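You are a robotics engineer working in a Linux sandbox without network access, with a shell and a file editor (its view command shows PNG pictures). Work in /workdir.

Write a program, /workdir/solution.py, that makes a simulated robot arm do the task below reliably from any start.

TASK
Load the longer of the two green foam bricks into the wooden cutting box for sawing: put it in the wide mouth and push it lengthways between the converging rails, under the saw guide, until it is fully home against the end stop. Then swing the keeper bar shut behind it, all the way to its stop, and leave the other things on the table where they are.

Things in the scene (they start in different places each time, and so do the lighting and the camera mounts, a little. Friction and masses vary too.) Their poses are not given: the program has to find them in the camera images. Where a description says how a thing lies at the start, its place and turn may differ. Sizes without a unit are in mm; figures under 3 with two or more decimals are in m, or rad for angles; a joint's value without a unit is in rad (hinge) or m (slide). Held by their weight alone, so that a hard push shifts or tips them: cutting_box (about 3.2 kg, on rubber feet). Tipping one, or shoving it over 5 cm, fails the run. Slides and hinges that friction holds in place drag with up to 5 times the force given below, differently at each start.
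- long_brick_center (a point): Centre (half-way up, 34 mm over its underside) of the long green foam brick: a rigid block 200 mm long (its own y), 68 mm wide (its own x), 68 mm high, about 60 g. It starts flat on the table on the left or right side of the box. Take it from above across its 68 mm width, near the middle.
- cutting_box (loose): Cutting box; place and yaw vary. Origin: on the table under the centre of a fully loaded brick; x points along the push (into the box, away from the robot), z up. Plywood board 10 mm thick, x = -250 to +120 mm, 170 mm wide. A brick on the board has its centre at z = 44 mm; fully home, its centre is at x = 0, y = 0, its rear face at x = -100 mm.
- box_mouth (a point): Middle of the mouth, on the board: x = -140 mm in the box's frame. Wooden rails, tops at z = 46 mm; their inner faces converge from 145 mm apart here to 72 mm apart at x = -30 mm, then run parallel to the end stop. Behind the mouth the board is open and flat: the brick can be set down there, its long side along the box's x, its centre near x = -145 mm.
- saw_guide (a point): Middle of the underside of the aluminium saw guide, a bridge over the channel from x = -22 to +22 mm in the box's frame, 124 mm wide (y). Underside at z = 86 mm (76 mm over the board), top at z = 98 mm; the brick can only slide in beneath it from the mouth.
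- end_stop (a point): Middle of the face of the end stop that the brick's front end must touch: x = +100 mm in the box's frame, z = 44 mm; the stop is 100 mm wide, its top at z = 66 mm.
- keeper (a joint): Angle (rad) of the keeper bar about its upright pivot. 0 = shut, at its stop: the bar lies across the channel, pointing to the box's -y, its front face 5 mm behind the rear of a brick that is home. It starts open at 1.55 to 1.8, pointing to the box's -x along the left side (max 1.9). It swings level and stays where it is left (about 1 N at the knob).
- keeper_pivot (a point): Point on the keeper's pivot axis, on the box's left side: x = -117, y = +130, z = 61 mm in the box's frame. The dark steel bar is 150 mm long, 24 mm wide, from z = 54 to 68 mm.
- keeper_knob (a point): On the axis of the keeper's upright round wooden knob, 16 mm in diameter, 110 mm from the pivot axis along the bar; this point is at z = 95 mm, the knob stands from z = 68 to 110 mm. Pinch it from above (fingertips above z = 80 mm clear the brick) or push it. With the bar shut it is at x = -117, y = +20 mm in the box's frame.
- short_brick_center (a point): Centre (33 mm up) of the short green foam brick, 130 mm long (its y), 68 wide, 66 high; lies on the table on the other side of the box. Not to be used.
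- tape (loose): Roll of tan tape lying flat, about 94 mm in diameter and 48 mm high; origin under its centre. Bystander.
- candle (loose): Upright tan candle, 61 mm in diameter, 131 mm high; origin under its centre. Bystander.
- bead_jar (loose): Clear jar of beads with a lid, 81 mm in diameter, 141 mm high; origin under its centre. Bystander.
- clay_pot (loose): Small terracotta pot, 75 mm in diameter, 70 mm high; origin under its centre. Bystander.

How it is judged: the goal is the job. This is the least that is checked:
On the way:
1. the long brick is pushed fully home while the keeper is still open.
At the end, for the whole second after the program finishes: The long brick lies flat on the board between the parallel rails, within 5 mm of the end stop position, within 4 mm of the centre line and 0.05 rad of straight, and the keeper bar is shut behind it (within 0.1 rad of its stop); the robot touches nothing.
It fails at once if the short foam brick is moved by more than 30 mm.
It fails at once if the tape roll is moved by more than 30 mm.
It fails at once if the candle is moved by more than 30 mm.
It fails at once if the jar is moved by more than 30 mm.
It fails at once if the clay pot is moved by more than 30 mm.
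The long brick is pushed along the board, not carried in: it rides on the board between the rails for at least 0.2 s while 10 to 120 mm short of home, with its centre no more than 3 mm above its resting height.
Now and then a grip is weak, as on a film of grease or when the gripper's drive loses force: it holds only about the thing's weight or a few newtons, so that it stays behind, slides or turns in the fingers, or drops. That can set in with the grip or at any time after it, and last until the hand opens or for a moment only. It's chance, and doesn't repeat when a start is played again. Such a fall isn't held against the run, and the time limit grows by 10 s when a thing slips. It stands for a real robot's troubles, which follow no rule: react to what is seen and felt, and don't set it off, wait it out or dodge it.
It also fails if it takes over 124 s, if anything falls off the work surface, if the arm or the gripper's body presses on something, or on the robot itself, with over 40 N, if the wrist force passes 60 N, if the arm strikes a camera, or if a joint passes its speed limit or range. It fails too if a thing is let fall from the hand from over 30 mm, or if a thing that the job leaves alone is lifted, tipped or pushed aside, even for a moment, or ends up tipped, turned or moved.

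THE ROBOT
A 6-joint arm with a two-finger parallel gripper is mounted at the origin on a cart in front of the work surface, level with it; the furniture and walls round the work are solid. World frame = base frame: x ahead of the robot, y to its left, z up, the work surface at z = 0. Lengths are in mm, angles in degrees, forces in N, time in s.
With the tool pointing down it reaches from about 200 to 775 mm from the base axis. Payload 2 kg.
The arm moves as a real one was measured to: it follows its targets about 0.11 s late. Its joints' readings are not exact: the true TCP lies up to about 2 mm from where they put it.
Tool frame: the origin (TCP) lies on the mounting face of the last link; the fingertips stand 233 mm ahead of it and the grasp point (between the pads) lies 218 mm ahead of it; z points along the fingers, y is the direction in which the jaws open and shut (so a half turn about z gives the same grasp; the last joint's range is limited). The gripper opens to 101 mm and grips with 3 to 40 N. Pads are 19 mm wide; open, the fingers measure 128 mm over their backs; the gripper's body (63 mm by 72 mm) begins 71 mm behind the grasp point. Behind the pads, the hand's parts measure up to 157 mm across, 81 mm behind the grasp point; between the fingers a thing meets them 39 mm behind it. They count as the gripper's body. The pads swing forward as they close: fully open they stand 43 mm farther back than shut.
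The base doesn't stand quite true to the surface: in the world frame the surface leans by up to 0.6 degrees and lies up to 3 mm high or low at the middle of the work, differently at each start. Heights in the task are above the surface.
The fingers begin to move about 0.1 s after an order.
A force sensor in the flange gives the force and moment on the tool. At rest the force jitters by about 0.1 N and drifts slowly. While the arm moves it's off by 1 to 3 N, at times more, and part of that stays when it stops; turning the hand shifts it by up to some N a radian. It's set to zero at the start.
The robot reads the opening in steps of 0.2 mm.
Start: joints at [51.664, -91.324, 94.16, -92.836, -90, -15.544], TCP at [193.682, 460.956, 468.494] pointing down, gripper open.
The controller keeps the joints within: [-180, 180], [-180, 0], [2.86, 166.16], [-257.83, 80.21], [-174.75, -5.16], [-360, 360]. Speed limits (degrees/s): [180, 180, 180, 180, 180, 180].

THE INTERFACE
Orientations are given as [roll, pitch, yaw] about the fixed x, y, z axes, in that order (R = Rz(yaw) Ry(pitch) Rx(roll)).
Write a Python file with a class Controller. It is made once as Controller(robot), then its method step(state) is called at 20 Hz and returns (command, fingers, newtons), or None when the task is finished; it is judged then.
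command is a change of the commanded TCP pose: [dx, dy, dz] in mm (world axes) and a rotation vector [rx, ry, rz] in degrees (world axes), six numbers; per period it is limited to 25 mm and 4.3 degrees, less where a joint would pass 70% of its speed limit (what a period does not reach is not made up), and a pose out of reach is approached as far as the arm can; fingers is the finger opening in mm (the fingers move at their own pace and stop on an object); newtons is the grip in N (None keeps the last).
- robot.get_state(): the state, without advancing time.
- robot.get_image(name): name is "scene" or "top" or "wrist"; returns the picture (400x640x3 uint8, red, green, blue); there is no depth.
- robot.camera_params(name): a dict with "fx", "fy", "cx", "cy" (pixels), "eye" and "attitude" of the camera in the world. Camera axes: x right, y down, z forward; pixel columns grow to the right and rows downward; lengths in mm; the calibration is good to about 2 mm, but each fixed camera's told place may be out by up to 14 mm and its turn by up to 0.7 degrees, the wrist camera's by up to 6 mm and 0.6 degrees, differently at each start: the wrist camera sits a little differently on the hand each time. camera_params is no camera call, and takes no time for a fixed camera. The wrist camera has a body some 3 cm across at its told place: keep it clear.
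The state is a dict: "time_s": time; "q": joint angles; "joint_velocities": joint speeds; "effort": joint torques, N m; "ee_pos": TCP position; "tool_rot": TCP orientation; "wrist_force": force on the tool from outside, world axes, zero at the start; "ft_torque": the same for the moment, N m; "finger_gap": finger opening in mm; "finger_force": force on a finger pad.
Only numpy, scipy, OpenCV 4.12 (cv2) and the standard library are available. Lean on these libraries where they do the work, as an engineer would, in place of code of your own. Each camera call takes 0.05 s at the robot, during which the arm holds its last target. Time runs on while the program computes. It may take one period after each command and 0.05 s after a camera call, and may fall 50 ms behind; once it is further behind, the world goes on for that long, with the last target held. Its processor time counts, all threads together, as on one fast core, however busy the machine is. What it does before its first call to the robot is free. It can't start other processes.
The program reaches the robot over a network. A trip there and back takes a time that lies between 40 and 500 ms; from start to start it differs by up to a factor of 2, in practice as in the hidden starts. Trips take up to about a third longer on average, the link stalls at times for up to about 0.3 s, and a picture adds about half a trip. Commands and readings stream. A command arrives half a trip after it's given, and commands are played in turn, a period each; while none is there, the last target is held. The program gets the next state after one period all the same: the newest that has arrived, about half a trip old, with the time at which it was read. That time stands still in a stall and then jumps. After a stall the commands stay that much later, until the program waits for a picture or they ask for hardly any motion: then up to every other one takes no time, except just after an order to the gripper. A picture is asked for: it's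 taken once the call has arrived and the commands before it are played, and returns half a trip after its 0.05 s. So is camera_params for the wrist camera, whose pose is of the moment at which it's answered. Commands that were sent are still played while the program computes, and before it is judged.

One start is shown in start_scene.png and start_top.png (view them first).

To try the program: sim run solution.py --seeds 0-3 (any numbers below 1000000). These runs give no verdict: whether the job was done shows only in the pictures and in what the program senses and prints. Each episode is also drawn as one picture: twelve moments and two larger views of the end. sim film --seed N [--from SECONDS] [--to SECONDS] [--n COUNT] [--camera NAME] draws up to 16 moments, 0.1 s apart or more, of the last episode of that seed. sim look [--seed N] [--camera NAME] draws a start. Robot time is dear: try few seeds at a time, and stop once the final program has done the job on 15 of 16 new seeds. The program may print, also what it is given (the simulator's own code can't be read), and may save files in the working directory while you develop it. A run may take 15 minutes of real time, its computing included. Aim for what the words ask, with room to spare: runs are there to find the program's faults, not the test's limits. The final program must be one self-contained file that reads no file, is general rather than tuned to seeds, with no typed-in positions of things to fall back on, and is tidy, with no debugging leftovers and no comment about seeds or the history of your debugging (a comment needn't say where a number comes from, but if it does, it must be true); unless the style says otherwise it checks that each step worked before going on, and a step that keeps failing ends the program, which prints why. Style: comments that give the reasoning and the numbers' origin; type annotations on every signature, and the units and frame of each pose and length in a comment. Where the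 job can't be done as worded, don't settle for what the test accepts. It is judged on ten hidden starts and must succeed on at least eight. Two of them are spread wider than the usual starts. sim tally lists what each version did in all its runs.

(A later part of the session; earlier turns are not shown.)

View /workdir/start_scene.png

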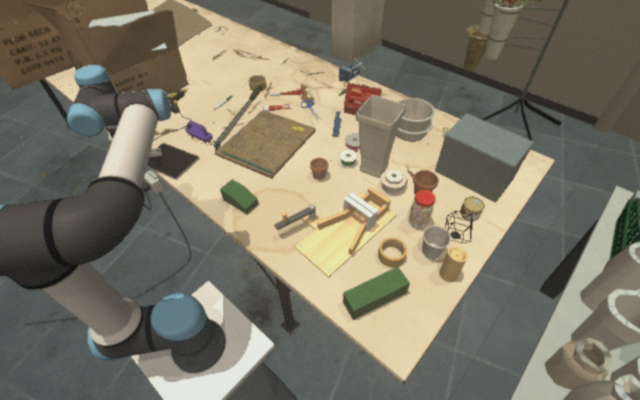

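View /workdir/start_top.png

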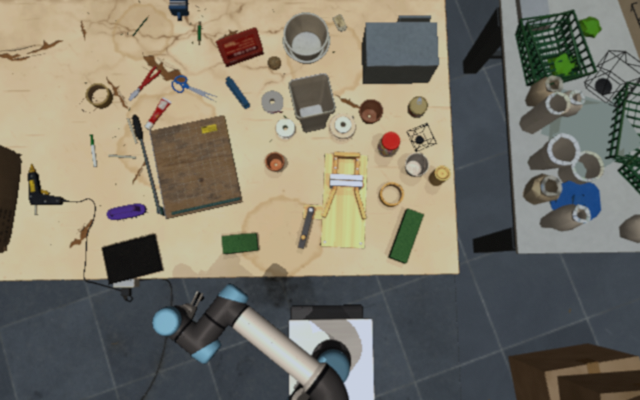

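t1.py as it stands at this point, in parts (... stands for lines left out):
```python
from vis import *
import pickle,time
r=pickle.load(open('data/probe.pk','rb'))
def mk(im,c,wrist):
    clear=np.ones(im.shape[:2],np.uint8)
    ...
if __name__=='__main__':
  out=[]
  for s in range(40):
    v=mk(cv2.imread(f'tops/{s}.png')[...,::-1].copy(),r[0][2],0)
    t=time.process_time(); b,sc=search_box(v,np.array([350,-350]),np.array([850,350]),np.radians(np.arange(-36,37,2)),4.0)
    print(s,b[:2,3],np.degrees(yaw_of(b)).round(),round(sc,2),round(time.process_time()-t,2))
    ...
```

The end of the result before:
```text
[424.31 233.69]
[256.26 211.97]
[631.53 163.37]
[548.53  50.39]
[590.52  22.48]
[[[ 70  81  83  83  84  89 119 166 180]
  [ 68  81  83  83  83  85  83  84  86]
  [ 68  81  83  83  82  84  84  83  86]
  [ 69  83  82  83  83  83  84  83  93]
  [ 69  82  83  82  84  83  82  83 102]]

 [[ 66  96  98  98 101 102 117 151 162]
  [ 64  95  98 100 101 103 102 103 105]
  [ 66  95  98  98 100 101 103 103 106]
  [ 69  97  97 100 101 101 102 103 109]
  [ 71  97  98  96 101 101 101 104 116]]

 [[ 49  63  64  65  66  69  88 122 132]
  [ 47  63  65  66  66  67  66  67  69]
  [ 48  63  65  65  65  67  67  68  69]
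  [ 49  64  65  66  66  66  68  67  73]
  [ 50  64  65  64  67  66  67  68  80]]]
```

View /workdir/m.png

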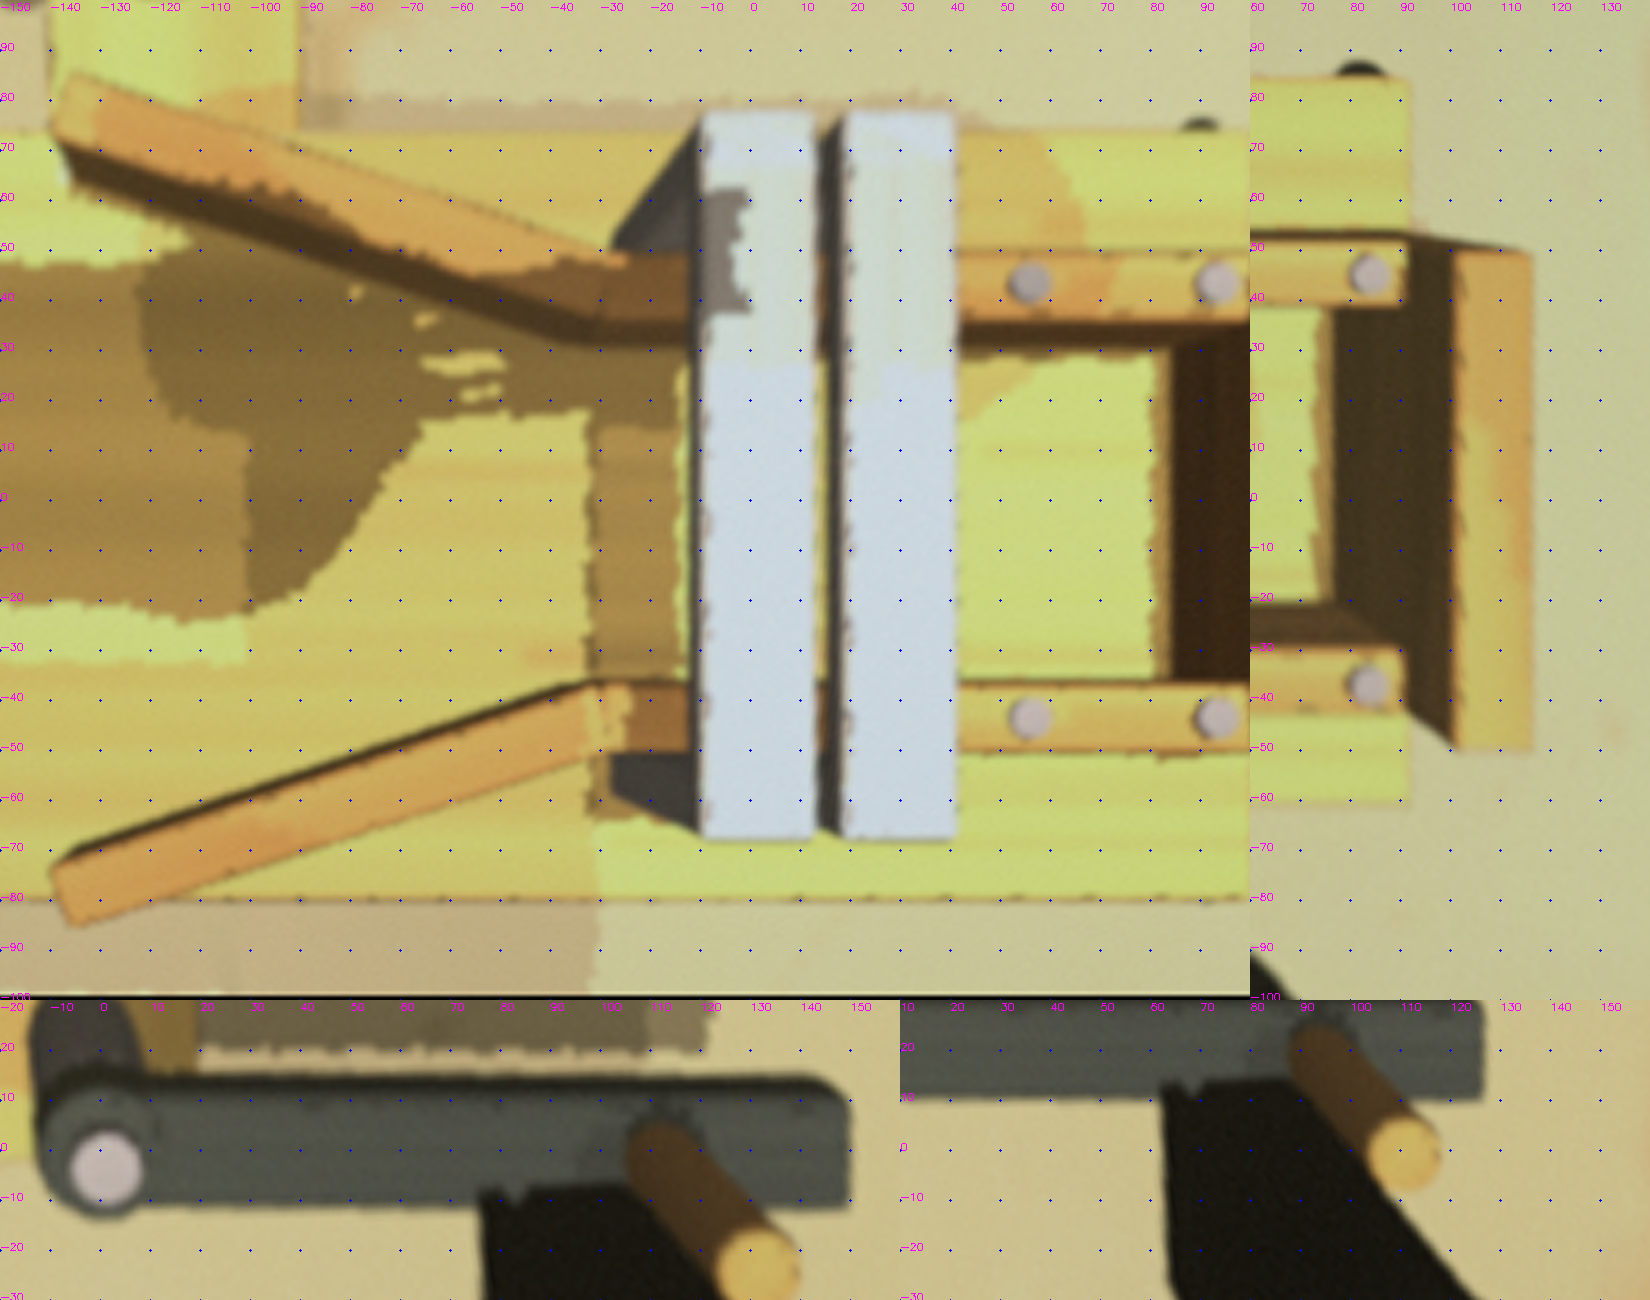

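```bash
cd /workdir; cat > solution.py <<'E'
"""Load the long foam brick into the cutting box and shut the keeper behind it.

1. The top camera finds the box and the bricks roughly (its told pose is worth some 40 mm here).
2. Two wrist pictures from opposite sides fix the box, and with it the wrist camera's own mount.
3. The brick is gripped across its middle, watched in the hand, and set down behind the mouth.
4. The fingertips push it along the board until the end stop is felt.
5. The fingers close loosely round the knob and swing the keeper until its stop is felt.
A picture checks each step; a step that failed is tried again from what the picture shows.

Units are mm, rad, N and s, except at the robot's interface, which takes degrees. A pose is a
4x4 matrix; unless a comment or its name (a_b: frame b in frame a) says otherwise, it is in the
world frame.
"""
from __future__ import annotations

from dataclasses import dataclass, replace
from itertools import product
from typing import Any, Callable, Generator

import cv2
import numpy as np
from scipy.ndimage import map_coordinates
from scipy.optimize import least_squares
from scipy.spatial.transform import Rotation

Array = np.ndarray
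Command = tuple[list[float], float, float]  # TCP change (mm, degrees), opening (mm), grip (N)
Steps = Generator[Command, None, Any]  # an action: yields one command per period

# ---------------------------------------------------------------- the things (mm, box frame)
BRICK = np.array([200.0, 68.0, 68.0])  # the brick's frame here: origin at its centre, x along it
RIDING_HEIGHT = 44.0  # centre of a brick on the board
PIVOT = np.array([-117.0, 130.0, 0.0])  # foot of the keeper's axis
BAR_LENGTH = 150.0  # pivot to the free end
KNOB_ARM = 110.0  # pivot to the knob
KEEPER_START = (1.5, 1.85)  # rad: the described range with 0.05 to spare
KEEPER_RANGE = (-0.05, 1.95)  # rad: likewise
RAIL_WIDTH = 14.0  # not described; measured in rectified wrist pictures
STOP_DEPTH = 16.0  # likewise

# ---------------------------------------------------------------- the hand (mm, tool frame)
OPEN = 101.0
PAD_WIDTH = 19.0
GRIP = 15.0  # N: 25 times the brick's weight, yet it would slide long before the 60 N wrist limit
BRICK_DEPTH = 224.0  # TCP to a held brick's centre: its top is 11 mm short of the hand's parts
# Wrist-picture pixels that the open hand hides, with some 20 px for the play of the camera's mount.
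HAND_OUTLINE = np.array([[0, 400], [0, 295], [75, 285], [130, 226], [212, 226], [215, 295],
                         [380, 295], [383, 226], [468, 226], [520, 285], [590, 300], [590, 400]])
HELD_ROWS = 200  # fingers that hold the brick stay below this row of the wrist picture

# ---------------------------------------------------------------- the moves
PERIOD = 0.05
SPEED, TURN_SPEED = 330.0, 1.35  # peak mm/s and rad/s; the controller's caps are 500 and 1.5
CARRY_HEIGHT = 190.0  # brick's centre over the table: its underside clears the 141 mm jar by 15 mm
SET_DOWN_X = -150.0  # box frame: flush with the board's end, 8 mm spare each side at the rails
PUSH_HEIGHT = 42.0  # box frame, fingertips: about the brick's centre, so that it doesn't rock
KNOB_HEIGHT = 90.0  # box frame, fingertips: 12 mm over the brick, 20 mm down the knob
CONTACT = 6.0  # N: twice the sensor's error in motion, well under what shifts the 3.2 kg box
BUMP = 12.0  # N: on a faster move, more than this means that something is in the way
ATTEMPTS = 4


class StepFailed(Exception):
    """A step didn't work; another look and another try may mend it."""


class GiveUp(Exception):
    """The job can't be finished."""


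# ================================================================ geometry
def pose(position: Any = (0, 0, 0), rotvec: Any = (0, 0, 0)) -> Array:
    """Pose from a position (mm) and a rotation vector (rad), both in the parent frame."""
    out = np.eye(4)
    out[:3, :3] = cv2.Rodrigues(np.asarray(rotvec, float))[0]
    out[:3, 3] = position
    return out


def pose_from_rpy(position: Any, rpy: Any) -> Array:
    """Pose from the interface's position (mm) and roll, pitch, yaw (degrees)."""
    return pose(position, Rotation.from_euler("xyz", rpy, degrees=True).as_rotvec())


FLIP = pose(rotvec=(np.pi, 0, 0))  # turns z from up to down
TOOL_BRICK = pose((0, 0, BRICK_DEPTH)) @ FLIP  # a brick held as intended, in the tool frame


def pointing_down(position: Any, yaw: float) -> Array:
    """Tool pose with the fingers along the parent frame's -z; TCP in mm, yaw in rad."""
    return pose(position, (0, 0, yaw)) @ FLIP


def raised(frame: Array, height: float) -> Array:
    """The same pose, `height` mm higher in the world."""
    return pose((0, 0, height)) @ frame


def apply(a_b: Array, points: Any) -> Array:
    """Points (mm) of frame b, in frame a."""
    return np.asarray(points, float) @ a_b[:3, :3].T + a_b[:3, 3]


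def rotvec_of(a_b: Array) -> Array:
    """Rotation vector (rad) of a pose."""
    return Rotation.from_matrix(a_b[:3, :3]).as_rotvec()


def yaw_of(a_b: Array) -> float:
    """Heading (rad) of b's x axis in frame a."""
    return float(np.arctan2(a_b[1, 0], a_b[0, 0]))


def tilt_of(a_b: Array) -> float:
    """Angle (rad) between the z axes of b and a."""
    return float(np.arccos(np.clip(a_b[2, 2], -1, 1)))


def line(start: Array, end: Array) -> Callable[[float], Array]:
    """Straight path between two tool poses, over 0..1. Interpolating the angles keeps the hand
    from turning through a yaw of 180 degrees, so the last joint never winds up."""
    a, b = (np.r_[p[:3, 3], Rotation.from_matrix((p @ FLIP)[:3, :3]).as_euler("xyz", degrees=True)]
            for p in (start, end))
    return lambda u: pose_from_rpy(*np.split(a + u * (b - a), 2)) @ FLIP


def fingertip_reach(gap: float) -> float:
    """TCP to fingertips (mm) at an opening (mm). The pads swing on an arc; a radius of 51.2 mm
    gives the described 43 mm of retreat when fully open."""
    return 233.0 - 51.2 + float(np.sqrt(51.2 ** 2 - (gap / 2) ** 2))


def keeper_pose(angle: float) -> Array:
    """The keeper's frame (origin under the pivot, x along the bar) in the box's; angle in rad."""
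    return pose(PIVOT, (0, 0, -np.pi / 2 - angle))


def upright(brick: Array, heading: float) -> Array:
    """Of the eight poses that describe the same block, the one with z most nearly up and x
    nearest to the heading (rad, world)."""
    twins = [brick @ pose(rotvec=(0, 0, half * np.pi)) @ pose(rotvec=(quarter * np.pi / 2, 0, 0))
             for half, quarter in product(range(2), range(4))]
    return max(twins, key=lambda twin: twin[2, 2] + np.cos(yaw_of(twin) - heading))


# ================================================================ the model of the box
def outline(corners: list[tuple[float, float]], z: float, spacing: float = 5.0) -> Array:
    """Edge samples along a level polyline (mm): rows of x, y, z and the unit tangent."""
    rows = []
    for a, b in zip(np.array(corners[:-1], float), np.array(corners[1:], float)):
        length = np.linalg.norm(b - a)
        count = max(int(length / spacing), 1)
        rows += [[*(a + (b - a) * (i + 0.5) / count), z, *(b - a) / length, 0.0] for i in range(count)]
    return np.array(rows)


def moved(a_b: Array, edges: Array) -> Array:
    """Edge samples of frame b, in frame a."""
    return np.hstack([apply(a_b, edges[:, :3]), edges[:, 3:] @ a_b[:3, :3].T])


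def slanted_rail(side: int) -> Array:
    """Box-frame pose of the middle of a converging rail's inner face, on the table; side is +-1."""
    return pose((-85, side * 54.25, 0), (0, 0, -side * np.arctan2(36.5, 110)))


def box_edges() -> Array:
    """Edge samples of the box's upward faces, in the box frame. The board's outline has a gap
    where the keeper's bracket joins it."""
    parts = [outline([(-145, 85), (-250, 85), (-250, -85), (120, -85), (120, 85), (-85, 85)], 10),
             outline([(-22, -62), (22, -62), (22, 62), (-22, 62), (-22, -62)], 98, 3.0)]
    parts += [outline([(x, -50), (x, 50)], 66) for x in (100, 100 + STOP_DEPTH)]
    for side, out in product((1, -1), (0.0, RAIL_WIDTH)):
        parts += [moved(slanted_rail(side), outline([(-58, side * out), (58, side * out)], 46)),
                  outline([(-26, side * (36 + out)), (100, side * (36 + out))], 46)]
    return np.vstack(parts)


def keeper_edges() -> Array:
    """Edge samples of the tops of the bar and the knob, in the keeper's frame."""
    ring = [(KNOB_ARM + 8 * np.cos(a), 8 * np.sin(a)) for a in np.linspace(0, 2 * np.pi, 25)]
    return np.vstack([outline([(20, 12), (BAR_LENGTH, 12), (BAR_LENGTH, -12), (20, -12)], 68),
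                      outline(ring, 110)])


BOX_EDGES = box_edges()
KEEPER_EDGES = keeper_edges()


def box_blocks(keeper: float) -> list[tuple[Array, Array]]:
    """The box's upper parts as blocks (pose in the box frame, size in mm); keeper angle in rad."""
    bar = keeper_pose(keeper)
    blocks = [(pose((0, 0, 92)), (44, 124, 12)),  # saw guide
              (pose((100 + STOP_DEPTH / 2, 0, 38)), (STOP_DEPTH, 100, 56)),  # end stop
              (bar @ pose((BAR_LENGTH / 2 - 6, 0, 61)), (BAR_LENGTH + 12, 24, 14)),
              (bar @ pose((KNOB_ARM, 0, 89)), (16, 16, 42))]
    for side in (1, -1):
        blocks += [(pose((0, side * 56, 48)), (44, 12, 76)),  # the guide's leg
                   (pose((35, side * (36 + RAIL_WIDTH / 2), 28)), (130, RAIL_WIDTH, 36)),
                   (slanted_rail(side) @ pose((0, side * RAIL_WIDTH / 2, 28)), (116, RAIL_WIDTH, 36))]
    return [(block, np.array(size, float)) for block, size in blocks]


def blocked(blocks: list[tuple[Array, Array]], points: Array, towards: Array) -> Array:
    """Which straight lines from the points to `towards` pass through a block (one frame, mm)."""
    hit = np.zeros(len(points), bool)
    for block, size in blocks:
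        inverse = np.linalg.inv(block)
        start = apply(inverse, points)
        ray = apply(inverse, towards) - start
        ray[np.abs(ray) < 1e-9] = 1e-9
        near, far = (-size / 2 - start) / ray, (size / 2 - start) / ray
        enter, leave = np.minimum(near, far).max(1), np.maximum(near, far).min(1)
        hit |= (enter < leave) & (enter < 1) & (leave > 0.01)  # a block doesn't hide its own edge
    return hit


# ================================================================ pictures
@dataclass
class View:
    """A picture and where it was taken from."""
    rgb: Array
    intrinsics: Array  # fx, fy, cx, cy in pixels
    told: Array  # the camera's pose as the robot tells it
    clear: Array  # per pixel: True where the hand is not in the way

    def project(self, points: Array, camera: Array) -> Array:
        """Pixels of world points (mm), for this pose of the camera."""
        local = (points - camera[:3, 3]) @ camera[:3, :3]
        return local[..., :2] / np.maximum(local[..., 2:], 1.0) * self.intrinsics[:2] + self.intrinsics[2:]

    def on_plane(self, pixels: Array, height: float, camera: Array) -> Array:
        """World points (mm) at z = height that are seen at these pixels."""
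        rays = np.c_[(pixels - self.intrinsics[2:]) / self.intrinsics[:2], np.ones(len(pixels))]
        rays = rays @ camera[:3, :3].T
        return camera[:3, 3] + rays * (height - camera[2, 3]) / rays[:, 2:]

    def shows(self, pixels: Array) -> Array:
        """Which pixels lie clear of the picture's border and of the hand."""
        size = np.array(self.clear.shape[::-1])
        index = np.clip(np.rint(pixels), 0, size - 1).astype(int)
        inside = np.all((pixels >= 4) & (pixels < size - 4), axis=-1)
        return inside & self.clear[index[..., 1], index[..., 0]]

    def features(self) -> Array:
        """Brightness and two colour channels. Colour counts more: the board differs from the
        table mainly in hue, and a shadow mainly in brightness."""
        lab = cv2.cvtColor(self.rgb, cv2.COLOR_RGB2Lab).astype(np.float32)
        return cv2.GaussianBlur(lab, (0, 0), 0.7) * np.float32([0.5, 1.5, 1.5])


def sample(picture: Array, pixels: Array) -> Array:
    """Bilinear samples of a picture at a two-dimensional array of pixels."""
    return cv2.remap(picture, pixels.astype(np.float32), None, cv2.INTER_LINEAR,
                     borderMode=cv2.BORDER_REPLICATE)


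@dataclass
class Scene:
    """What is known of the box, and of the camera that measured it."""
    box: Array  # the box's pose
    keeper: float  # rad
    mount: Array  # the wrist camera's true pose in the frame of its told pose

    def camera(self, view: View) -> Array:
        """Corrected pose of the wrist camera for this view."""
        return view.told @ self.mount

    def blocks(self) -> list[tuple[Array, Array]]:
        """The box's upper parts as blocks (world pose, size in mm)."""
        return [(self.box @ block, size) for block, size in box_blocks(self.keeper)]

    def edges(self) -> Array:
        """Edge samples of the box and the keeper, in the world."""
        return moved(self.box, np.vstack([BOX_EDGES, moved(keeper_pose(self.keeper), KEEPER_EDGES)]))

    def visible(self, view: View, points: Array, brick: Array | None = None) -> Array:
        """Which world points (mm) the view shows, past the hand, the box and the brick (a pose)."""
        camera = self.camera(view)
        blocks = self.blocks() + ([] if brick is None else [(brick, BRICK + 4)])
        return view.shows(view.project(points, camera)) & ~blocked(blocks, points, camera[:3, 3])


# ================================================================ finding the box
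def search_box(view: View, centre: Array, within: Array, yaws: Array, cell: float) -> tuple[Array, float]:
    """Best box pose at one of the yaws (rad) with its origin within so many mm of the centre
    (world x, y), and its score: about 0.5 for the real box, 0 for nothing. Each level of the model
    is matched in the picture as rectified to that level, in cells of `cell` mm."""
    rim = int(280 / cell)  # no edge is farther than 280 mm from the box's origin
    half = (within / cell).astype(int)
    xs, ys = (centre[i] + cell * np.arange(-half[i] - rim, half[i] + rim + 1) for i in (0, 1))
    grid = np.stack(np.meshgrid(xs, ys, indexing="ij"), axis=-1)
    bar_root = KEEPER_EDGES[KEEPER_EDGES[:, 0] < 90]  # the far end varies too much with the angle
    edges = np.vstack([BOX_EDGES, moved(keeper_pose(np.mean(KEEPER_START)), bar_root)])
    features, fields = view.features(), {}
    for z in np.unique(edges[:, 2]):
        pixels = view.project(np.dstack([grid, np.full(grid.shape[:2], z)]), view.told)
        flat = sample(features, pixels)
        gx, gy = cv2.Sobel(flat, -1, 0, 1) / 8, cv2.Sobel(flat, -1, 1, 0) / 8
        # Doubled angles make light-to-dark and dark-to-light alike; gradients over 3 saturate.
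        field = np.dstack([(gx * gx - gy * gy).sum(2), (2 * gx * gy).sum(2)])
        field *= (view.shows(pixels) / ((gx * gx + gy * gy).sum(2) + 3.0 ** 2))[..., None]
        fields[z] = cv2.GaussianBlur(field, (0, 0), 0.7)
    rows, columns = 2 * half + 1
    found = []
    for yaw in yaws:
        score = np.zeros((rows, columns), np.float32)
        for x, y, z, tx, ty, _ in moved(pose(rotvec=(0, 0, yaw)), edges):
            i, j = rim + round(x / cell), rim + round(y / cell)
            score += fields[z][i:i + rows, j:j + columns] @ np.float32([ty * ty - tx * tx, -2 * tx * ty])
        i, j = np.unravel_index(score.argmax(), score.shape)
        found.append((pose((xs[rim + i], ys[rim + j], 0), (0, 0, yaw)), float(score[i, j]) / len(edges)))
    return max(found, key=lambda candidate: candidate[1])


def search_keeper(scene: Scene, views: list[View], limits: tuple[float, float]) -> float:
    """Keeper angle (rad) within the limits at which the bar's top covers the most dark grey.
    Shadows are dark too, but keep the wood's colour."""
    angles = np.arange(*limits, 0.01)
    top = np.array(list(product(np.arange(20, BAR_LENGTH, 5), (-10, -5, 0, 5, 10), (68,))))
    points = np.array([apply(scene.box @ keeper_pose(angle), top) for angle in angles])
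    score = np.zeros(len(angles))
    for view in views:
        _, saturation, value = cv2.split(cv2.cvtColor(view.rgb, cv2.COLOR_RGB2HSV).astype(np.float32))
        steel = np.clip((90 - saturation) / 50, 0, 1) * np.clip((190 - value) / 70, 0, 1)
        pixels = view.project(points, scene.camera(view))
        score += (view.shows(pixels) * sample(steel, pixels)).sum(1)
    return float(angles[score.argmax()])


def match_edges(view: View, features: Array, scene: Scene, brick: Array | None,
                span: int) -> tuple[Array, Array, Array, int]:
    """Seek each visible edge sample within `span` pixels along its normal. Returns the indices
    of those found, their pixels, their normals, and how many were sought."""
    edges, camera = scene.edges(), scene.camera(view)
    pixels = view.project(edges[:, :3], camera)
    along = view.project(edges[:, :3] + edges[:, 3:], camera) - pixels
    along /= np.linalg.norm(along, axis=1, keepdims=True) + 1e-9
    normals = along[:, ::-1] * (1, -1)
    probes = pixels[:, None] + np.arange(-span - 0.5, span + 0.6, 0.5)[:, None] * normals[:, None]
    values = sum(sample(features, probes + shift * along[:, None]) for shift in (-1.5, 0, 1.5)) / 3
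    gradient = np.linalg.norm(values[:, 2:] - values[:, :-2], axis=2)
    peak, visible = gradient.argmax(1), scene.visible(view, edges[:, :3], brick)
    rows = np.flatnonzero(visible & (peak > 0) & (peak < 4 * span) & (gradient.max(1) > 2.5))
    before, at, after = (gradient[rows, peak[rows] + k] for k in (-1, 0, 1))
    offset = (peak[rows] + 0.5 * (before - after) / (before - 2 * at + after - 1e-6)) / 2 - span
    return rows, pixels[rows] + offset[:, None] * normals[rows], normals[rows], int(visible.sum())


def refine_scene(scene: Scene, views: list[View], brick: Array | None = None,
                 calibrate: bool = False) -> tuple[Scene, float]:
    """Fit the model's edges to the views'; also returns the share that match within a pixel.
    With `calibrate` the camera's mount and the surface's height and lean are fitted too, which
    takes views from opposite sides; without, the box only slides and turns on the surface."""
    features = [view.features() for view in views]
    # Unknowns: the box's shift and turn, the keeper's angle, the mount's shift and turn. The
    # spreads (mm, rad) of the surface and the mount are half the bounds in the robot's description.
    spread = np.array([50, 50, 3, 0.005, 0.005, 0.2, 0.3, 3, 3, 3, 0.005, 0.005, 0.005])
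    free = np.arange(13) if calibrate else np.array([0, 1, 5, 6])

    def build(x: Array) -> Scene:
        """The scene for the free unknowns x, each in units of its spread."""
        p = np.zeros(13)
        p[free] = x * spread[free]
        return Scene(scene.box @ pose(p[:3], p[3:6]), scene.keeper + p[6], scene.mount @ pose(p[7:10], p[10:]))

    def misfit(x: Array) -> Array:
        """Pixels between each edge sample and its match."""
        now = build(x)
        points = now.edges()[:, :3]
        return np.concatenate([((view.project(points[rows], now.camera(view)) - found) * normals).sum(1)
                               for view, (rows, found, normals, _) in zip(views, matches)])

    unknowns = np.zeros(len(free))
    for span in (10, 6, 4, 2, 2) if calibrate else (6, 3, 2):
        matches = [match_edges(view, picture, build(unknowns), brick, span)
                   for view, picture in zip(views, features)]
        # The priors go in as many small residuals, so that the robust loss leaves them quadratic.
        unknowns = least_squares(lambda x: np.r_[misfit(x), np.tile(0.15 * x, 30)], unknowns,
                                 loss="cauchy", f_scale=span / 4, max_nfev=8).x
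    sought = sum(match[3] for match in matches)
    return build(unknowns), float((np.abs(misfit(unknowns)) < 1).sum() / max(sought, 1))


# ================================================================ finding the brick
def green_blobs(view: View, least_area: float) -> list[Array]:
    """Outlines (pixels) of the patches of foam of at least this many pixels. Colour ratios hold
    in light and in shade; the offsets rule out black things."""
    red, green, blue = cv2.split(cv2.GaussianBlur(view.rgb.astype(np.float32), (0, 0), 0.8))
    mask = ((green > 1.12 * red + 3) & (green > 1.25 * blue + 2)).astype(np.uint8)
    mask = cv2.morphologyEx(mask, cv2.MORPH_OPEN, np.ones((3, 3), np.uint8))
    contours, _ = cv2.findContours(mask, cv2.RETR_EXTERNAL, cv2.CHAIN_APPROX_NONE)
    return [contour[:, 0] for contour in contours if cv2.contourArea(contour) >= least_area]


def footprints(view: View, camera: Array, least_area: float) -> list[tuple[Array, float]]:
    """Rough pose and length (mm) of each green patch that is wide enough to be a brick."""
    found = []
    for pixels in green_blobs(view, least_area):
        points = view.on_plane(pixels, BRICK[2], camera)[:, :2]
        centre, (length, width), angle = cv2.minAreaRect(points.astype(np.float32))
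        if length < width:
            length, width, angle = width, length, angle + 90
        if width > 45:
            found.append((pose((*centre, BRICK[2] / 2), (0, 0, np.radians(angle))), length))
    return found


def foam_distance(view: View) -> Array:
    """Per pixel, the distance (px) to the foam's outline: negative inside."""
    mask = np.zeros(view.clear.shape, np.uint8)
    cv2.drawContours(mask, green_blobs(view, 300), -1, 1, cv2.FILLED)
    outside, inside = (cv2.distanceTransform(m, cv2.DIST_L2, 5) for m in (1 - mask, mask))
    return cv2.GaussianBlur(np.clip(np.where(mask, 0.5 - inside, outside - 0.5), -999, 999), (0, 0), 1.0)


def silhouette(brick: Array, eye: Array) -> Array:
    """Points (mm, brick frame) on the edges that bound the brick as seen from the eye (world)."""
    local_eye, points = apply(np.linalg.inv(brick), eye), []
    for axis, signs in product(range(3), product((1, -1), repeat=2)):
        others = [i for i in range(3) if i != axis]
        facing = signs * local_eye[others] > BRICK[others] / 2
        if facing[0] != facing[1]:
            edge = np.zeros((int(BRICK[axis] / 6), 3))
            edge[:, axis] = np.linspace(-1, 1, len(edge)) * (BRICK[axis] / 2 - 4)
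            edge[:, others] = signs * BRICK[others] / 2
            points.append(edge)
    return np.vstack(points)


# How far a fit expects the brick to be from its guess: mm and rad along and about the brick's axes.
LYING = np.array([50, 50, 3, 0.01, 0.01, 0.5])
HELD = np.array([8, 3, 20, 0.02, 0.3, 0.03])
ANYHOW = np.array([50, 50, 50, 0.5, 0.5, 0.5])


def fit_brick(scene: Scene, views: list[View], guesses: list[Array], spread: Array) -> tuple[Array, float]:
    """Fit the brick's silhouette to the foam's outline from each guessed pose. Returns the best
    pose, and the share of its visible silhouette that lies within 2 px of the outline."""
    distances = [foam_distance(view) for view in views]

    def build(x: Array) -> Array:
        """The pose for the unknowns x, each in units of its spread."""
        return guess @ pose(*np.split(x * spread, 2))

    def misfit(x: Array) -> Array:
        """Pixels between each point of the silhouette and the foam's outline."""
        brick = build(x)
        return np.concatenate([map_coordinates(distance, view.project(apply(brick, points), scene.camera(view)).T[::-1],
                                               output=float, order=1, mode="nearest")
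                               for view, distance, points in zip(views, distances, rims)])

    fits = []
    for guess in guesses:
        unknowns = np.zeros(6)
        for scale in (20.0, 6.0, 2.0, 1.0):  # px; what is visible changes as the pose does
            rims = [silhouette(build(unknowns), scene.camera(view)[:3, 3]) for view in views]
            rims = [rim[scene.visible(view, apply(build(unknowns), rim))] for view, rim in zip(views, rims)]
            unknowns = least_squares(lambda x: np.r_[misfit(x), np.tile(0.1 * scale * x, 30)], unknowns,
                                     loss="cauchy", f_scale=scale, max_nfev=10).x
        errors = np.abs(misfit(unknowns))
        fits.append((build(unknowns), float((errors < 2).sum() / max(len(errors), 30))))
    return max(fits, key=lambda fit: fit[1])


def choose_grasp(scene: Scene, brick: Array, gap: float) -> Array:
    """Tool pose that takes the brick as near its middle as the box's parts let the fingers,
    open by `gap` mm, come down."""
    # Brick frame: the fingertips' corners with 3 mm to spare, and the widest part of the hand.
    tips = list(product((-12, 0, 12), (-gap / 2 - 16, -gap / 2, gap / 2, gap / 2 + 16), (4,)))
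    knuckles = list(product((-20, 0, 20), (-78, -60, 60, 78), (BRICK_DEPTH - 137,)))
    for shift in (0, 15, -15, 30, -30, 45, -45):
        grasp = brick @ pose((shift, 0, 0))
        hand = np.array(tips + knuckles, float)
        if not blocked(scene.blocks(), apply(grasp, hand), apply(grasp, hand + (0, 0, 100))).any():
            return grasp @ np.linalg.inv(TOOL_BRICK)
    raise StepFailed("the box leaves no room for the fingers beside the brick")


# ================================================================ the arm
class Arm:
    """Moves, feels and looks. Its actions are generators that yield one command per period."""

    def __init__(self, robot: Any) -> None:
        self.robot = robot
        self.state = robot.get_state()
        self.target = self.measured()  # the commanded tool pose
        self.gap = OPEN  # the commanded opening, mm
        self.holding = False
        told = robot.camera_params("wrist")
        self.intrinsics = np.array([told[key] for key in ("fx", "fy", "cx", "cy")])
        # Kept in the tool frame, because asking again for each picture would cost a round trip.
        self.tool_camera = np.linalg.inv(self.target) @ pose_from_rpy(told["eye"], told["attitude"])

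    def measured(self) -> Array:
        """The tool pose in the newest state."""
        return pose_from_rpy(self.state["ee_pos"], self.state["tool_rot"])

    def lag(self) -> float:
        """How far (mm) the commands are ahead of the newest state."""
        return float(np.linalg.norm(self.target[:3, 3] - self.state["ee_pos"]))

    def command(self, target: Array) -> Steps:
        """Spend one period on going to a nearby tool pose."""
        shift = target[:3, 3] - self.target[:3, 3]
        turn = np.degrees(rotvec_of(target @ np.linalg.inv(self.target)))
        self.target = target
        yield [*shift, *turn], self.gap, GRIP
        if self.holding and self.state["finger_gap"] < BRICK[1] - 10:
            self.holding = False
            raise StepFailed("the brick slipped out of the fingers")

    def wait(self, done: Callable[[], bool], seconds: float) -> Steps:
        """Hold still until `done`, for at most this long."""
        for _ in range(round(seconds / PERIOD)):
            if done():
                return
            yield from self.command(self.target)

    def pause(self, seconds: float) -> Steps:
        """Hold still."""
        yield from self.wait(lambda: False, seconds)

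    def move(self, goal: Array, speed: float = SPEED) -> Steps:
        """Go straight to a tool pose through free space, at up to `speed` mm/s."""
        path = line(self.target, goal)
        distance = np.linalg.norm(goal[:3, 3] - self.target[:3, 3])
        turn = 2 * np.linalg.norm(rotvec_of(path(0.5) @ np.linalg.inv(self.target)))
        cruise = max(int(np.ceil(max(distance / speed, turn / TURN_SPEED) / PERIOD)), 3)
        # Smoothing the constant speed over 0.4 s gives soft ramps at both ends.
        profile = np.convolve(np.ones(cruise), np.hanning(10)[1:-1])
        for u in np.cumsum(profile) / profile.sum():
            yield from self.command(path(u))

    def feel_along(self, path: Callable[[float], Array], lead: float, limit: float,
                   rest: Array | None = None) -> Steps:
        """Follow a path of tool poses (over 0..1) until the force against the motion is `limit` N
        more than `rest` (N, world; by default the force at the start). Returns the share of the
        path covered on contact, or None. Commands run at most `lead` mm ahead of the readings:
        that bounds the overshoot, however slow the link is and however long it stalls."""
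        yield from self.wait(lambda: self.lag() < 0.3, 2.0)
        if rest is None:
            rest = np.array(self.state["wrist_force"])
        shares = np.linspace(0, 1, 11)
        length = np.linalg.norm(np.diff([path(u)[:3, 3] for u in shares], axis=0), axis=1).sum()
        done, deadline = 0.0, self.state["time_s"] + 4.0 + 1.5 * length / lead
        while done < 1 or self.lag() > 0.3:
            reached = max(done - self.lag() / length, 0.0)
            direction = path(reached + 0.01)[:3, 3] - path(reached)[:3, 3]
            resistance = (rest - self.state["wrist_force"]) @ direction / np.linalg.norm(direction)
            if resistance > limit or self.state["time_s"] > deadline:
                yield from self.command(path((reached + done) / 2))  # take the overshoot back
                yield from self.command(path(reached))
                return reached
            done = min(done + np.clip(0.25 * (lead - self.lag()), 0, 4.0) / length, 1.0)
            yield from self.command(path(done))
        return None

    def feel_to(self, goal: Array, lead: float, limit: float) -> Steps:
        """feel_along a straight line to a tool pose. Returns whether something was touched."""
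        return (yield from self.feel_along(line(self.target, goal), lead, limit)) is not None

    def open_to(self, gap: float) -> Steps:
        """Set the opening (mm) and wait for the fingers."""
        self.gap, self.holding = gap, False
        yield from self.wait(lambda: abs(self.state["finger_gap"] - gap) < 2, 3.0)

    def rise(self, height: float) -> Steps:
        """Go straight up until the TCP is at least at this height (mm, world)."""
        if self.target[2, 3] < height - 1:
            yield from self.move(raised(self.target, height - self.target[2, 3]))

    def top_view(self) -> View:
        """A picture from the top camera."""
        rgb, told = self.robot.get_image("top"), self.robot.camera_params("top")
        return View(rgb, np.array([told[key] for key in ("fx", "fy", "cx", "cy")]),
                    pose_from_rpy(told["eye"], told["attitude"]), np.ones(rgb.shape[:2], bool))

    def look_from(self, goal: Array, speed: float = SPEED) -> Steps:
        """Go to a tool pose and return a wrist picture; an empty hand opens to clear the view."""
        if not self.holding:
            self.gap = OPEN
        yield from self.move(goal, speed)
        yield from self.pause(0.3)  # the arm follows 0.11 s late
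        rgb = self.robot.get_image("wrist")
        self.state = self.robot.get_state()
        if self.lag() > 2.0:
            # The controller may have cut a command short, and it doesn't make that up.
            yield from self.wait(lambda: self.lag() < 0.3, 1.0)
            self.target = self.measured()
        clear = np.ones(rgb.shape[:2], np.uint8)
        if self.holding:
            clear[HELD_ROWS:] = 0
        else:
            cv2.fillPoly(clear, [HAND_OUTLINE], 0)
        return View(rgb, self.intrinsics, self.target @ self.tool_camera, clear > 0)


# ================================================================ the job
class Controller:
    """Runs the job, one command per call of step()."""

    def __init__(self, robot: Any) -> None:
        self.arm = Arm(robot)
        self.scene = Scene(np.eye(4), float(np.mean(KEEPER_START)), np.eye(4))
        self.brick = np.eye(4)  # the long brick's pose as last known; survey() sets all three
        self.short_brick = np.eye(4)
        self.steps = self.run()

    def step(self, state: dict[str, Any]) -> Command | None:
        """The next command, or None when the job is done or given up."""
        self.arm.state = state
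        return next(self.steps, None)

    def run(self) -> Steps:
        """The whole job."""
        try:
            yield from self.survey()
            yield from self.persist(self.load_brick)
            yield from self.persist(self.shut_keeper)
            self.report("done: the brick is home and the keeper is shut")
        except (GiveUp, StepFailed) as reason:
            self.report(f"giving up: {reason}")

    def persist(self, action: Callable[[], Steps]) -> Steps:
        """Try an action until it works, backing off upwards after each failure."""
        for _ in range(ATTEMPTS):
            try:
                yield from action()
                return
            except StepFailed as reason:
                self.report(f"failed: {reason}")
                yield from self.arm.rise(self.clear_height())
        raise GiveUp(f"{action.__name__} failed {ATTEMPTS} times")

    def report(self, message: str) -> None:
        """Print a message with the time."""
        print(f"{self.arm.state['time_s']:5.1f} s  {message}")

    def clear_height(self) -> float:
        """TCP height (mm, world) at which even shut fingertips pass 15 mm over the 141 mm jar."""
        return self.scene.box[2, 3] + 156.0 + fingertip_reach(0.0)

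    def box_brick(self) -> Array:
        """The brick's pose in the box frame."""
        return np.linalg.inv(self.scene.box) @ self.brick

    # ------------------------------------------------------------ looking
    def side_view_pose(self) -> Array:
        """Tool pose that has the whole box, lengthways, and the keeper in the wrist picture."""
        return self.scene.box @ pointing_down((-70, 45, 480), np.pi / 2)

    def mouth_view_pose(self) -> Array:
        """Tool pose that has the board's open end and, between the fingers, the knob in view."""
        return self.scene.box @ pointing_down((-140, 60, 500), 0.0)

    def survey(self) -> Steps:
        """Find the box and both bricks, and calibrate the wrist camera on the box."""
        top = self.arm.top_view()
        # The box has to be where the arm can work along it, with its mouth towards the robot.
        rough, score = search_box(top, np.array([600.0, 0.0]), np.array([250.0, 350.0]),
                                  np.radians(np.arange(-45, 46, 3)), 5.0)
        bricks = [found for found in footprints(top, top.told, 150) if np.hypot(*found[0][:2, 3]) < 850]
        bricks.sort(key=lambda found: -found[1])
        if score < 0.25 or len(bricks) < 2 or bricks[0][1] < 165:  # halfway between the two lengths
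            raise GiveUp("the top camera doesn't show the box and both bricks")

        self.scene.box = rough
        first = yield from self.arm.look_from(self.side_view_pose())
        self.scene.box, _ = search_box(first, rough[:2, 3], np.array([65.0, 65.0]),
                                       yaw_of(rough) + np.radians(np.arange(-4, 5)), 2.5)
        # From the opposite side the mount's error shows with the opposite sign.
        second = yield from self.arm.look_from(self.scene.box @ pointing_down((-70, 30, 460), -np.pi / 2))
        again, _ = search_box(second, self.scene.box[:2, 3], np.array([30.0, 30.0]),
                              np.array([yaw_of(self.scene.box)]), 2.5)
        self.scene.box[:2, 3] = (self.scene.box[:2, 3] + again[:2, 3]) / 2
        self.scene.keeper = search_keeper(self.scene, [first, second], KEEPER_START)
        self.scene, support = refine_scene(self.scene, [first, second], calibrate=True)
        if support < 0.4:
            raise GiveUp("the wrist pictures don't fit the box")
        # The top camera misplaces the bricks by about as much as it misplaced the box.
        correction = pose(self.scene.box[:3, 3] - rough[:3, 3])
        self.brick, self.short_brick = (correction @ found[0] for found in bricks[:2])
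        self.report(f"box at {self.scene.box[:3, 3].round(1)} mm, {support:.0%} of its edges match")

    def spot_brick(self, view: View) -> Array:
        """Rough pose of the longest green patch near the brick's last known place."""
        found = [(rough, length) for rough, length in footprints(view, self.scene.camera(view), 1500)
                 if np.linalg.norm((rough - self.short_brick)[:2, 3]) > 70
                 and np.linalg.norm((rough - self.brick)[:2, 3]) < 350]
        if not found:
            raise StepFailed("the long brick is not in view")
        return upright(max(found, key=lambda patch: patch[1])[0], yaw_of(self.scene.box))

    def locate_brick(self) -> Steps:
        """Measure the brick's pose, wherever it lies near its last known place."""
        heading = yaw_of(self.scene.box)
        yaw = yaw_of(upright(self.brick, heading))
        views = [(yield from self.arm.look_from(pointing_down((*self.brick[:2, 3], 460), yaw)))]
        self.brick = self.spot_brick(views[0])
        x, y, _ = self.box_brick()[:3, 3]
        on_board = -250 < x < 120 and abs(y) < 85
        flat = self.scene.box @ pose((x, y, RIDING_HEIGHT if on_board else BRICK[2] / 2),
                                     (0, 0, yaw_of(self.box_brick())))
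        brick, support = fit_brick(self.scene, views, [flat], LYING)
        ends = apply(brick, [(-BRICK[0] / 2, 0, BRICK[2] / 2), (BRICK[0] / 2, 0, BRICK[2] / 2)])
        on_the_box = -350 < x < 220 and -120 < y < 200
        if on_the_box or support < 0.9 or not self.scene.visible(views[0], ends).all():
            # It may lean on something after a fall: look across it as well, and free all six axes.
            across = yaw_of(flat) - np.copysign(np.pi / 2, yaw_of(flat) - heading)
            views.append((yield from self.arm.look_from(pointing_down((*flat[:2, 3], 460), across))))
            leaning = [flat @ pose((0, 0, 25), (roll, pitch, 0))
                       for roll, pitch in product((-0.4, 0, 0.4), (-0.3, 0, 0.3))]
            brick, support = fit_brick(self.scene, views, [brick] + leaning, ANYHOW)
        if support < 0.65:
            raise StepFailed("the brick's outline doesn't fit the pictures")
        self.brick = upright(brick, heading)
        if tilt_of(self.brick) > 0.8:
            raise GiveUp("the brick stands on end, too steeply to be taken from above")

    def inspect_box(self, viewpoint: Array) -> Steps:
        """Measure the box, the keeper and the brick that should lie on the board, afresh."""
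        view = yield from self.arm.look_from(viewpoint)
        scene = replace(self.scene, keeper=search_keeper(self.scene, [view], KEEPER_RANGE))
        brick, brick_support = fit_brick(scene, [view], [self.brick], LYING)
        scene, box_support = refine_scene(scene, [view], brick)
        if box_support < 0.35:
            raise StepFailed("the picture doesn't fit the box")
        self.scene = scene
        if brick_support < 0.65:
            raise StepFailed("the brick doesn't lie flat on the board")
        self.brick = brick
        self.report(f"brick at {self.box_brick()[:3, 3].round(1)} mm, {yaw_of(self.box_brick()):.3f} rad"
                    f" in the box; keeper at {self.scene.keeper:.3f} rad")

    def look_at_hand(self, goal: Array, tool_brick: Array) -> Steps:
        """Carry the brick to a tool pose and return where it now sits in the tool frame."""
        view = yield from self.arm.look_from(goal, speed=250.0)
        expected = self.arm.target @ tool_brick
        guesses = [expected @ pose(rotvec=(0, pitch, 0)) for pitch in (0, -0.4, 0.4)]
        brick, support = fit_brick(self.scene, [view], guesses, HELD)
        # If the picture is no help the finger gap still vouches for the brick, and contact is felt.
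        return np.linalg.inv(self.arm.target) @ brick if support > 0.6 else tool_brick

    # ------------------------------------------------------------ the brick
    def ready_to_push(self) -> bool:
        """Whether the brick lies flat on the board, straight enough for the rails to guide it."""
        box_brick = self.box_brick()
        x, y, z = box_brick[:3, 3]
        return bool(-185 < x < 10 and abs(y) < 15 and abs(z - RIDING_HEIGHT) < 7
                    and abs(yaw_of(box_brick)) < 0.15 and tilt_of(box_brick) < 0.08)

    def check_home(self) -> None:
        """Fail unless the brick is seen at home. The limits are inside the task's 5 mm and 4 mm."""
        x, y, _ = self.box_brick()[:3, 3]
        if abs(x) > 3.0 or abs(y) > 3.8 or abs(yaw_of(self.box_brick())) > 0.05:
            raise StepFailed("the brick is not home")

    def load_brick(self) -> Steps:
        """From wherever the brick lies, get it home."""
        yield from self.locate_brick()
        if not self.ready_to_push():
            yield from self.transfer()
            yield from self.inspect_box(self.mouth_view_pose())
            if not self.ready_to_push():
                raise StepFailed("the brick doesn't lie straight behind the mouth")
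        if self.scene.keeper < 1.1:  # from here on the bar's tip reaches into the brick's path
            raise GiveUp("the keeper has been knocked across the mouth")
        yield from self.push()
        yield from self.inspect_box(self.mouth_view_pose())
        self.check_home()

    def grip(self) -> Steps:
        """Take hold of the brick."""
        arm = self.arm
        arm.gap = BRICK[1] + 18  # 9 mm to spare each side, and narrower than the open hand
        grasp = choose_grasp(self.scene, self.brick, arm.gap)
        above = grasp @ pose((0, 0, -35))  # the fingertips are then 15 mm over the brick
        yield from arm.move(raised(above, max(self.clear_height() - above[2, 3], 0)))
        yield from arm.move(above)
        if (yield from arm.feel_to(grasp, 12.0, CONTACT + 2)):
            raise StepFailed("the fingers met something on the way down to the brick")
        arm.gap = BRICK[1] - 25
        yield from arm.wait(lambda: arm.state["finger_force"] > GRIP / 2
                            or arm.state["finger_gap"] < BRICK[1] + 1, 2.5)
        yield from arm.pause(0.25)
        if abs(arm.state["finger_gap"] - BRICK[1]) > 5:
            yield from arm.open_to(BRICK[1] + 18)
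            raise StepFailed("the fingers didn't close on the brick's width")
        arm.holding = True

    def transfer(self) -> Steps:
        """Carry the brick to the board behind the mouth, watching how it sits in the fingers."""
        arm, origin = self.arm, self.brick
        yield from self.grip()
        gripped = np.linalg.inv(arm.target) @ origin
        lift = max(self.scene.box[2, 3] + CARRY_HEIGHT - origin[2, 3], 60.0)
        tool_brick = yield from self.look_at_hand(raised(arm.target, lift), gripped)
        slip = np.linalg.inv(gripped) @ tool_brick
        if slip[2, 3] < -8 or (tilt_of(slip) > 0.12 and tilt_of(origin) < 0.1):
            # A grip that has begun to give is not taken over the box and the other things.
            yield from self.set_down(origin, tool_brick)
            raise StepFailed("the brick slid in the fingers, so it was put back")
        place = self.scene.box @ pose((SET_DOWN_X, 0, RIDING_HEIGHT))
        over = raised(place, CARRY_HEIGHT - RIDING_HEIGHT)
        try:
            tool_brick = yield from self.look_at_hand(over @ np.linalg.inv(tool_brick), tool_brick)
        except StepFailed:
            # It fell under where the hand was when the gap was read.
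            self.brick = arm.measured() @ tool_brick
            raise
        self.brick = place
        yield from self.set_down(place, tool_brick)

    def set_down(self, place: Array, tool_brick: Array) -> Steps:
        """Lower the held brick onto the pose `place` until it is felt to rest, and let go."""
        arm = self.arm
        goal = place @ np.linalg.inv(tool_brick)
        yield from arm.move(raised(goal, 105.0))  # level and in line while over the 110 mm knob
        yield from arm.move(raised(goal, 45.0), speed=150.0)  # to just over the 36 mm rails
        if not (yield from arm.feel_to(raised(goal, 4.0), 10.0, CONTACT + 2)):
            # A weak grip gives way before the board is felt, hence the end 5 mm past it.
            yield from arm.feel_to(raised(goal, -5.0), 1.5, CONTACT - 2)
        yield from arm.open_to(BRICK[1] + 20)
        yield from arm.rise(self.clear_height())

    def push(self) -> Steps:
        """Push the brick's rear face with both fingertips until the end stop is felt."""
        arm, box = self.arm, self.scene.box
        arm.gap = 24.0  # two contacts, some 35 mm apart, keep the brick from slewing
        rear_x, rear_y, _ = apply(self.box_brick(), (-BRICK[0] / 2, 0, 0))
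        home_x = -BRICK[0] / 2 - PAD_WIDTH / 2

        def fingertips(x: float, y: float, z: float = PUSH_HEIGHT) -> Array:
            """Tool pose with the fingertips at this place (mm, box frame), jaws across the box."""
            return box @ pointing_down((x, y, z + fingertip_reach(arm.gap)), 0.0)

        start_x = rear_x - PAD_WIDTH / 2 - 14
        yield from arm.move(fingertips(start_x, rear_y, 160))
        yield from arm.open_to(arm.gap)
        yield from arm.move(fingertips(start_x, rear_y, 92))  # 14 mm over the brick's top
        if (yield from arm.feel_to(fingertips(start_x, rear_y), 15.0, BUMP)):
            raise StepFailed("the fingers met something on the way down behind the brick")
        # Briskly to 5 mm short of home, then slowly to the stop, which is at most 6 mm further.
        if not (yield from arm.feel_to(fingertips(home_x - 5, 0), 14.0, BUMP)):
            yield from arm.feel_to(fingertips(home_x + 6, 0), 1.5, CONTACT)
        stopped_x = apply(np.linalg.inv(box), arm.target[:3, 3])[0]
        self.brick = box @ pose((stopped_x - home_x, 0, RIDING_HEIGHT))
        yield from arm.move(fingertips(stopped_x - 8, 0), speed=60.0)  # so as not to drag it up
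        yield from arm.rise(self.clear_height())

    # ------------------------------------------------------------ the keeper
    def shut_keeper(self) -> Steps:
        """Swing the keeper to its stop with the knob loose between the pads. One pad pushes it
        round, and it is free to slide across that pad if the pivot is a little off."""
        arm, box, start = self.arm, self.scene.box, self.scene.keeper
        wide, loose = 40.0, 19.0  # openings (mm) round the 16 mm knob

        def at_knob(angle: float, z: float = KNOB_HEIGHT) -> Array:
            """Tool pose with the fingertips at height z (mm, box frame) round the knob of a
            keeper at this angle (rad), the jaws along its swing."""
            return box @ keeper_pose(angle) @ pointing_down((KNOB_ARM, 0, z + fingertip_reach(loose)), np.pi)

        def arc(begin: float, end: float) -> Callable[[float], Array]:
            """Path of the tool between two keeper angles (rad)."""
            return lambda u: at_knob(begin + u * (end - begin))

        arm.gap = wide
        yield from arm.move(at_knob(start, 160))
        yield from arm.open_to(wide)
        yield from arm.move(at_knob(start, 120))  # 10 mm over the knob
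        if (yield from arm.feel_to(at_knob(start), 10.0, CONTACT + 2)):
            self.report("the fingers met something on the way down to the knob")
        else:
            arm.gap = loose
            yield from arm.pause(0.5)
            # The hinge drags with up to 5 N. The slow part measures from the force that it finds,
            # drag and all, and may go 0.07 rad past where the stop is expected.
            near = min(start, 0.03)
            if start <= near or (yield from arm.feel_along(arc(start, near), 16.0, BUMP + 3)) is None:
                yield from arm.feel_along(arc(near, -0.07 - (loose - 16) / 2 / KNOB_ARM), 1.5, CONTACT + 1)
            yield from arm.open_to(wide)
        yield from arm.rise(self.clear_height())
        yield from self.inspect_box(self.side_view_pose())
        if self.scene.keeper > 0.04:
            raise StepFailed("the keeper is not at its stop")
        self.check_home()
E
cat > dbg_tail.py <<'E'

import pickle as _pk
_LOG={'views':[],'trace':[],'ev':[]}
_lf=Arm.look_from
def _look(self,goal,speed=SPEED):
    v=yield from _lf(self,goal,speed)
    _LOG['views'].append((self.state['time_s'],v.rgb,v.intrinsics,v.told,v.clear,self.target)); 
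    if self.lag()>0.3: print('   lag at picture',self.lag())
    return v
Arm.look_from=_look
_fa=Arm.feel_along
def _feel(self,path,lead,limit,*a):
    t=self.state['time_s']; r=yield from _fa(self,path,lead,limit,*a)
    print(f"   feel {t:.1f}-{self.state['time_s']:.1f} lead {lead} ->",r if r is None else round(r,2),np.round(self.state['wrist_force'],1))
    return r
Arm.feel_along=_feel
_fb=fit_brick
def fit_brick(scene,views,guesses,spread):
    b,s=_fb(scene,views,guesses,spread); d=np.linalg.inv(guesses[0])@b
    print('   fit',len(views),spread[0],'d',d[:3,3].round(1),np.degrees(rotvec_of(d)).round(1),'sup',round(s,2))
    _LOG['ev'].append(('brick',len(_LOG['views'])-1,b,scene.box,scene.keeper,scene.mount)); return b,s
_rs=refine_scene
def refine_scene(scene,views,brick=None,calibrate=False):
    n,s=_rs(scene,views,brick,calibrate); d=np.linalg.inv(scene.box)@n.box
    print('   scene d',d[:3,3].round(1),np.degrees(rotvec_of(d)).round(2),'k',round(scene.keeper,3),round(n.keeper,3),'sup',round(s,2),*((n.mount[:3,3].round(1),) if calibrate else ()))
    _LOG['ev'].append(('scene',len(_LOG['views'])-1,brick,n.box,n.keeper,n.mount)); return n,s
_st=Controller.step
def _step(self,st):
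    r=_st(self,st)
    _LOG['trace'].append(np.r_[st['time_s'],st['ee_pos'],st['wrist_force'],st['finger_gap'],st['finger_force'],self.arm.target[:3,3]])
    if r is None:
        n='data/run_%d_%d.pk'%tuple(_LOG['ev'][0][3][:2,3]); _pk.dump(_LOG,open(n,'wb')); print(n)
    return r
Controller.step=_step
E
cat > t4.py <<'E'
from solution import *
import pickle,glob
np.set_printoptions(precision=2,suppress=True,linewidth=150)
def mk(im,c,wrist):
    clear=np.ones(im.shape[:2],np.uint8)
    if wrist: cv2.fillPoly(clear,[HAND_OUTLINE],0)
    return View(im,np.array([c[k] for k in('fx','fy','cx','cy')]),pose_from_rpy(c['eye'],c['attitude']),clear>0)
r=pickle.load(open('data/probe.pk','rb'))
for s in range(40):
    v=mk(cv2.imread(f'tops/{s}.png')[...,::-1].copy(),r[0][2],0)
    print(s,[round(k[1]) for k in footprints(v,v.told,150) if np.hypot(*k[0][:2,3])<850],end='; ')
print()
for f in sorted(glob.glob('data/p2*')):
    r=pickle.load(open(f,'rb')); V=[mk(x[1],x[2],x[0]=='wrist') for x in r]
    b,s=search_box(V[0],np.array([600.,0]),np.array([250.,350]),np.radians(np.arange(-45,46,3)),5.0)
    b,s2=search_box(V[1],b[:2,3],np.array([65.,65]),yaw_of(b)+np.radians(np.arange(-4,5)),2.5)
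    sc=Scene(b,1.6,np.eye(4)); sc.keeper=k=search_keeper(sc,V[1:3],KEEPER_START)
    sc,su=refine_scene(sc,V[1:3],calibrate=True); print(s,s2,sc.box[:3,3],np.degrees(rotvec_of(sc.box)),k,sc.keeper,su,search_keeper(sc,V[4:],KEEPER_RANGE),refine_scene(sc,V[4:])[0].keeper)
    g=max(footprints(V[3],sc.camera(V[3]),1500),key=lambda k:k[1])[0]
    for sp in (LYING,ANYHOW):
        br,su=fit_brick(sc,V[3:4],[g],sp); print('  ',br[:3,3],(np.linalg.inv(sc.box)@br)[2,3],np.degrees(tilt_of(br)),su)
E
python3 t4.py
```

```text
0 [132, 197]; 1 [129, 196]; 2 [127, 200]; 3 [128, 196]; 4 [133, 195]; 5 [124, 193]; 6 [119, 194]; 7 [199, 131]; 8 [123, 198]; 9 [122, 192]; 10 [124, 190]; 11 [199, 125]; 12 [129, 195]; 13 [125, 199]; 14 [198, 123]; 15 [123, 199]; 16 [127, 193]; 17 [112, 191]; 18 [194, 120]; 19 [120, 190]; 20 [111, 193]; 21 [120, 192]; 22 [122, 191]; 23 [125, 191]; 24 [128, 199]; 25 [192, 126]; 26 [120, 193]; 27 [195, 129]; 28 [130, 197]; 29 [128, 195]; 30 [193, 120]; 31 [129, 199]; 32 [199, 123]; 33 [132, 199]; 34 [195, 118]; 35 [117, 193]; 36 [128, 197]; 37 [196, 128]; 38 [122, 199]; 39 [122, 191]; 
0.5705085780977788 0.5675900555653854 [658.66 -33.79   0.74] [ 0.14 -0.55  1.3 ] 1.7100000000000002 1.5752019373914339 0.8976293103448276 1.5500000000000003 1.5770219718509302
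   [562.23 282.36  29.69] 29.055224334741634 0.5287215487095696 1.0
   [563.52 283.14  29.22] 28.566143250574328 3.2789761634540393 1.0
0.5347480906842063 0.5555068491227951 [670.78  -2.19  -2.45] [ 0.25  0.17 -5.99] 1.58 1.605207601519647 0.8659898477157361 1.6000000000000003 1.5855080672932502
   [ 472.96 -447.58   26.94] 30.818204814994644 0.2924486396328743 1.0
   [ 473.34 -447.19   27.44] 31.319039548531897 0.8192647422607342 0.9390243902439024
0.5155600836883438 0.5033570399267748 [698.88  80.63   2.58] [-0.24 -0.27 -6.01] 1.7300000000000002 1.7279633579575053 0.8832807570977917 1.7100000000000002 1.6596370146061847
   [ 461.16 -303.05   33.77] 30.565096159046437 1.2972146767859754 1.0
   [ 463.53 -305.08   35.02] 31.79317835009896 6.700075788058991 1.0
```

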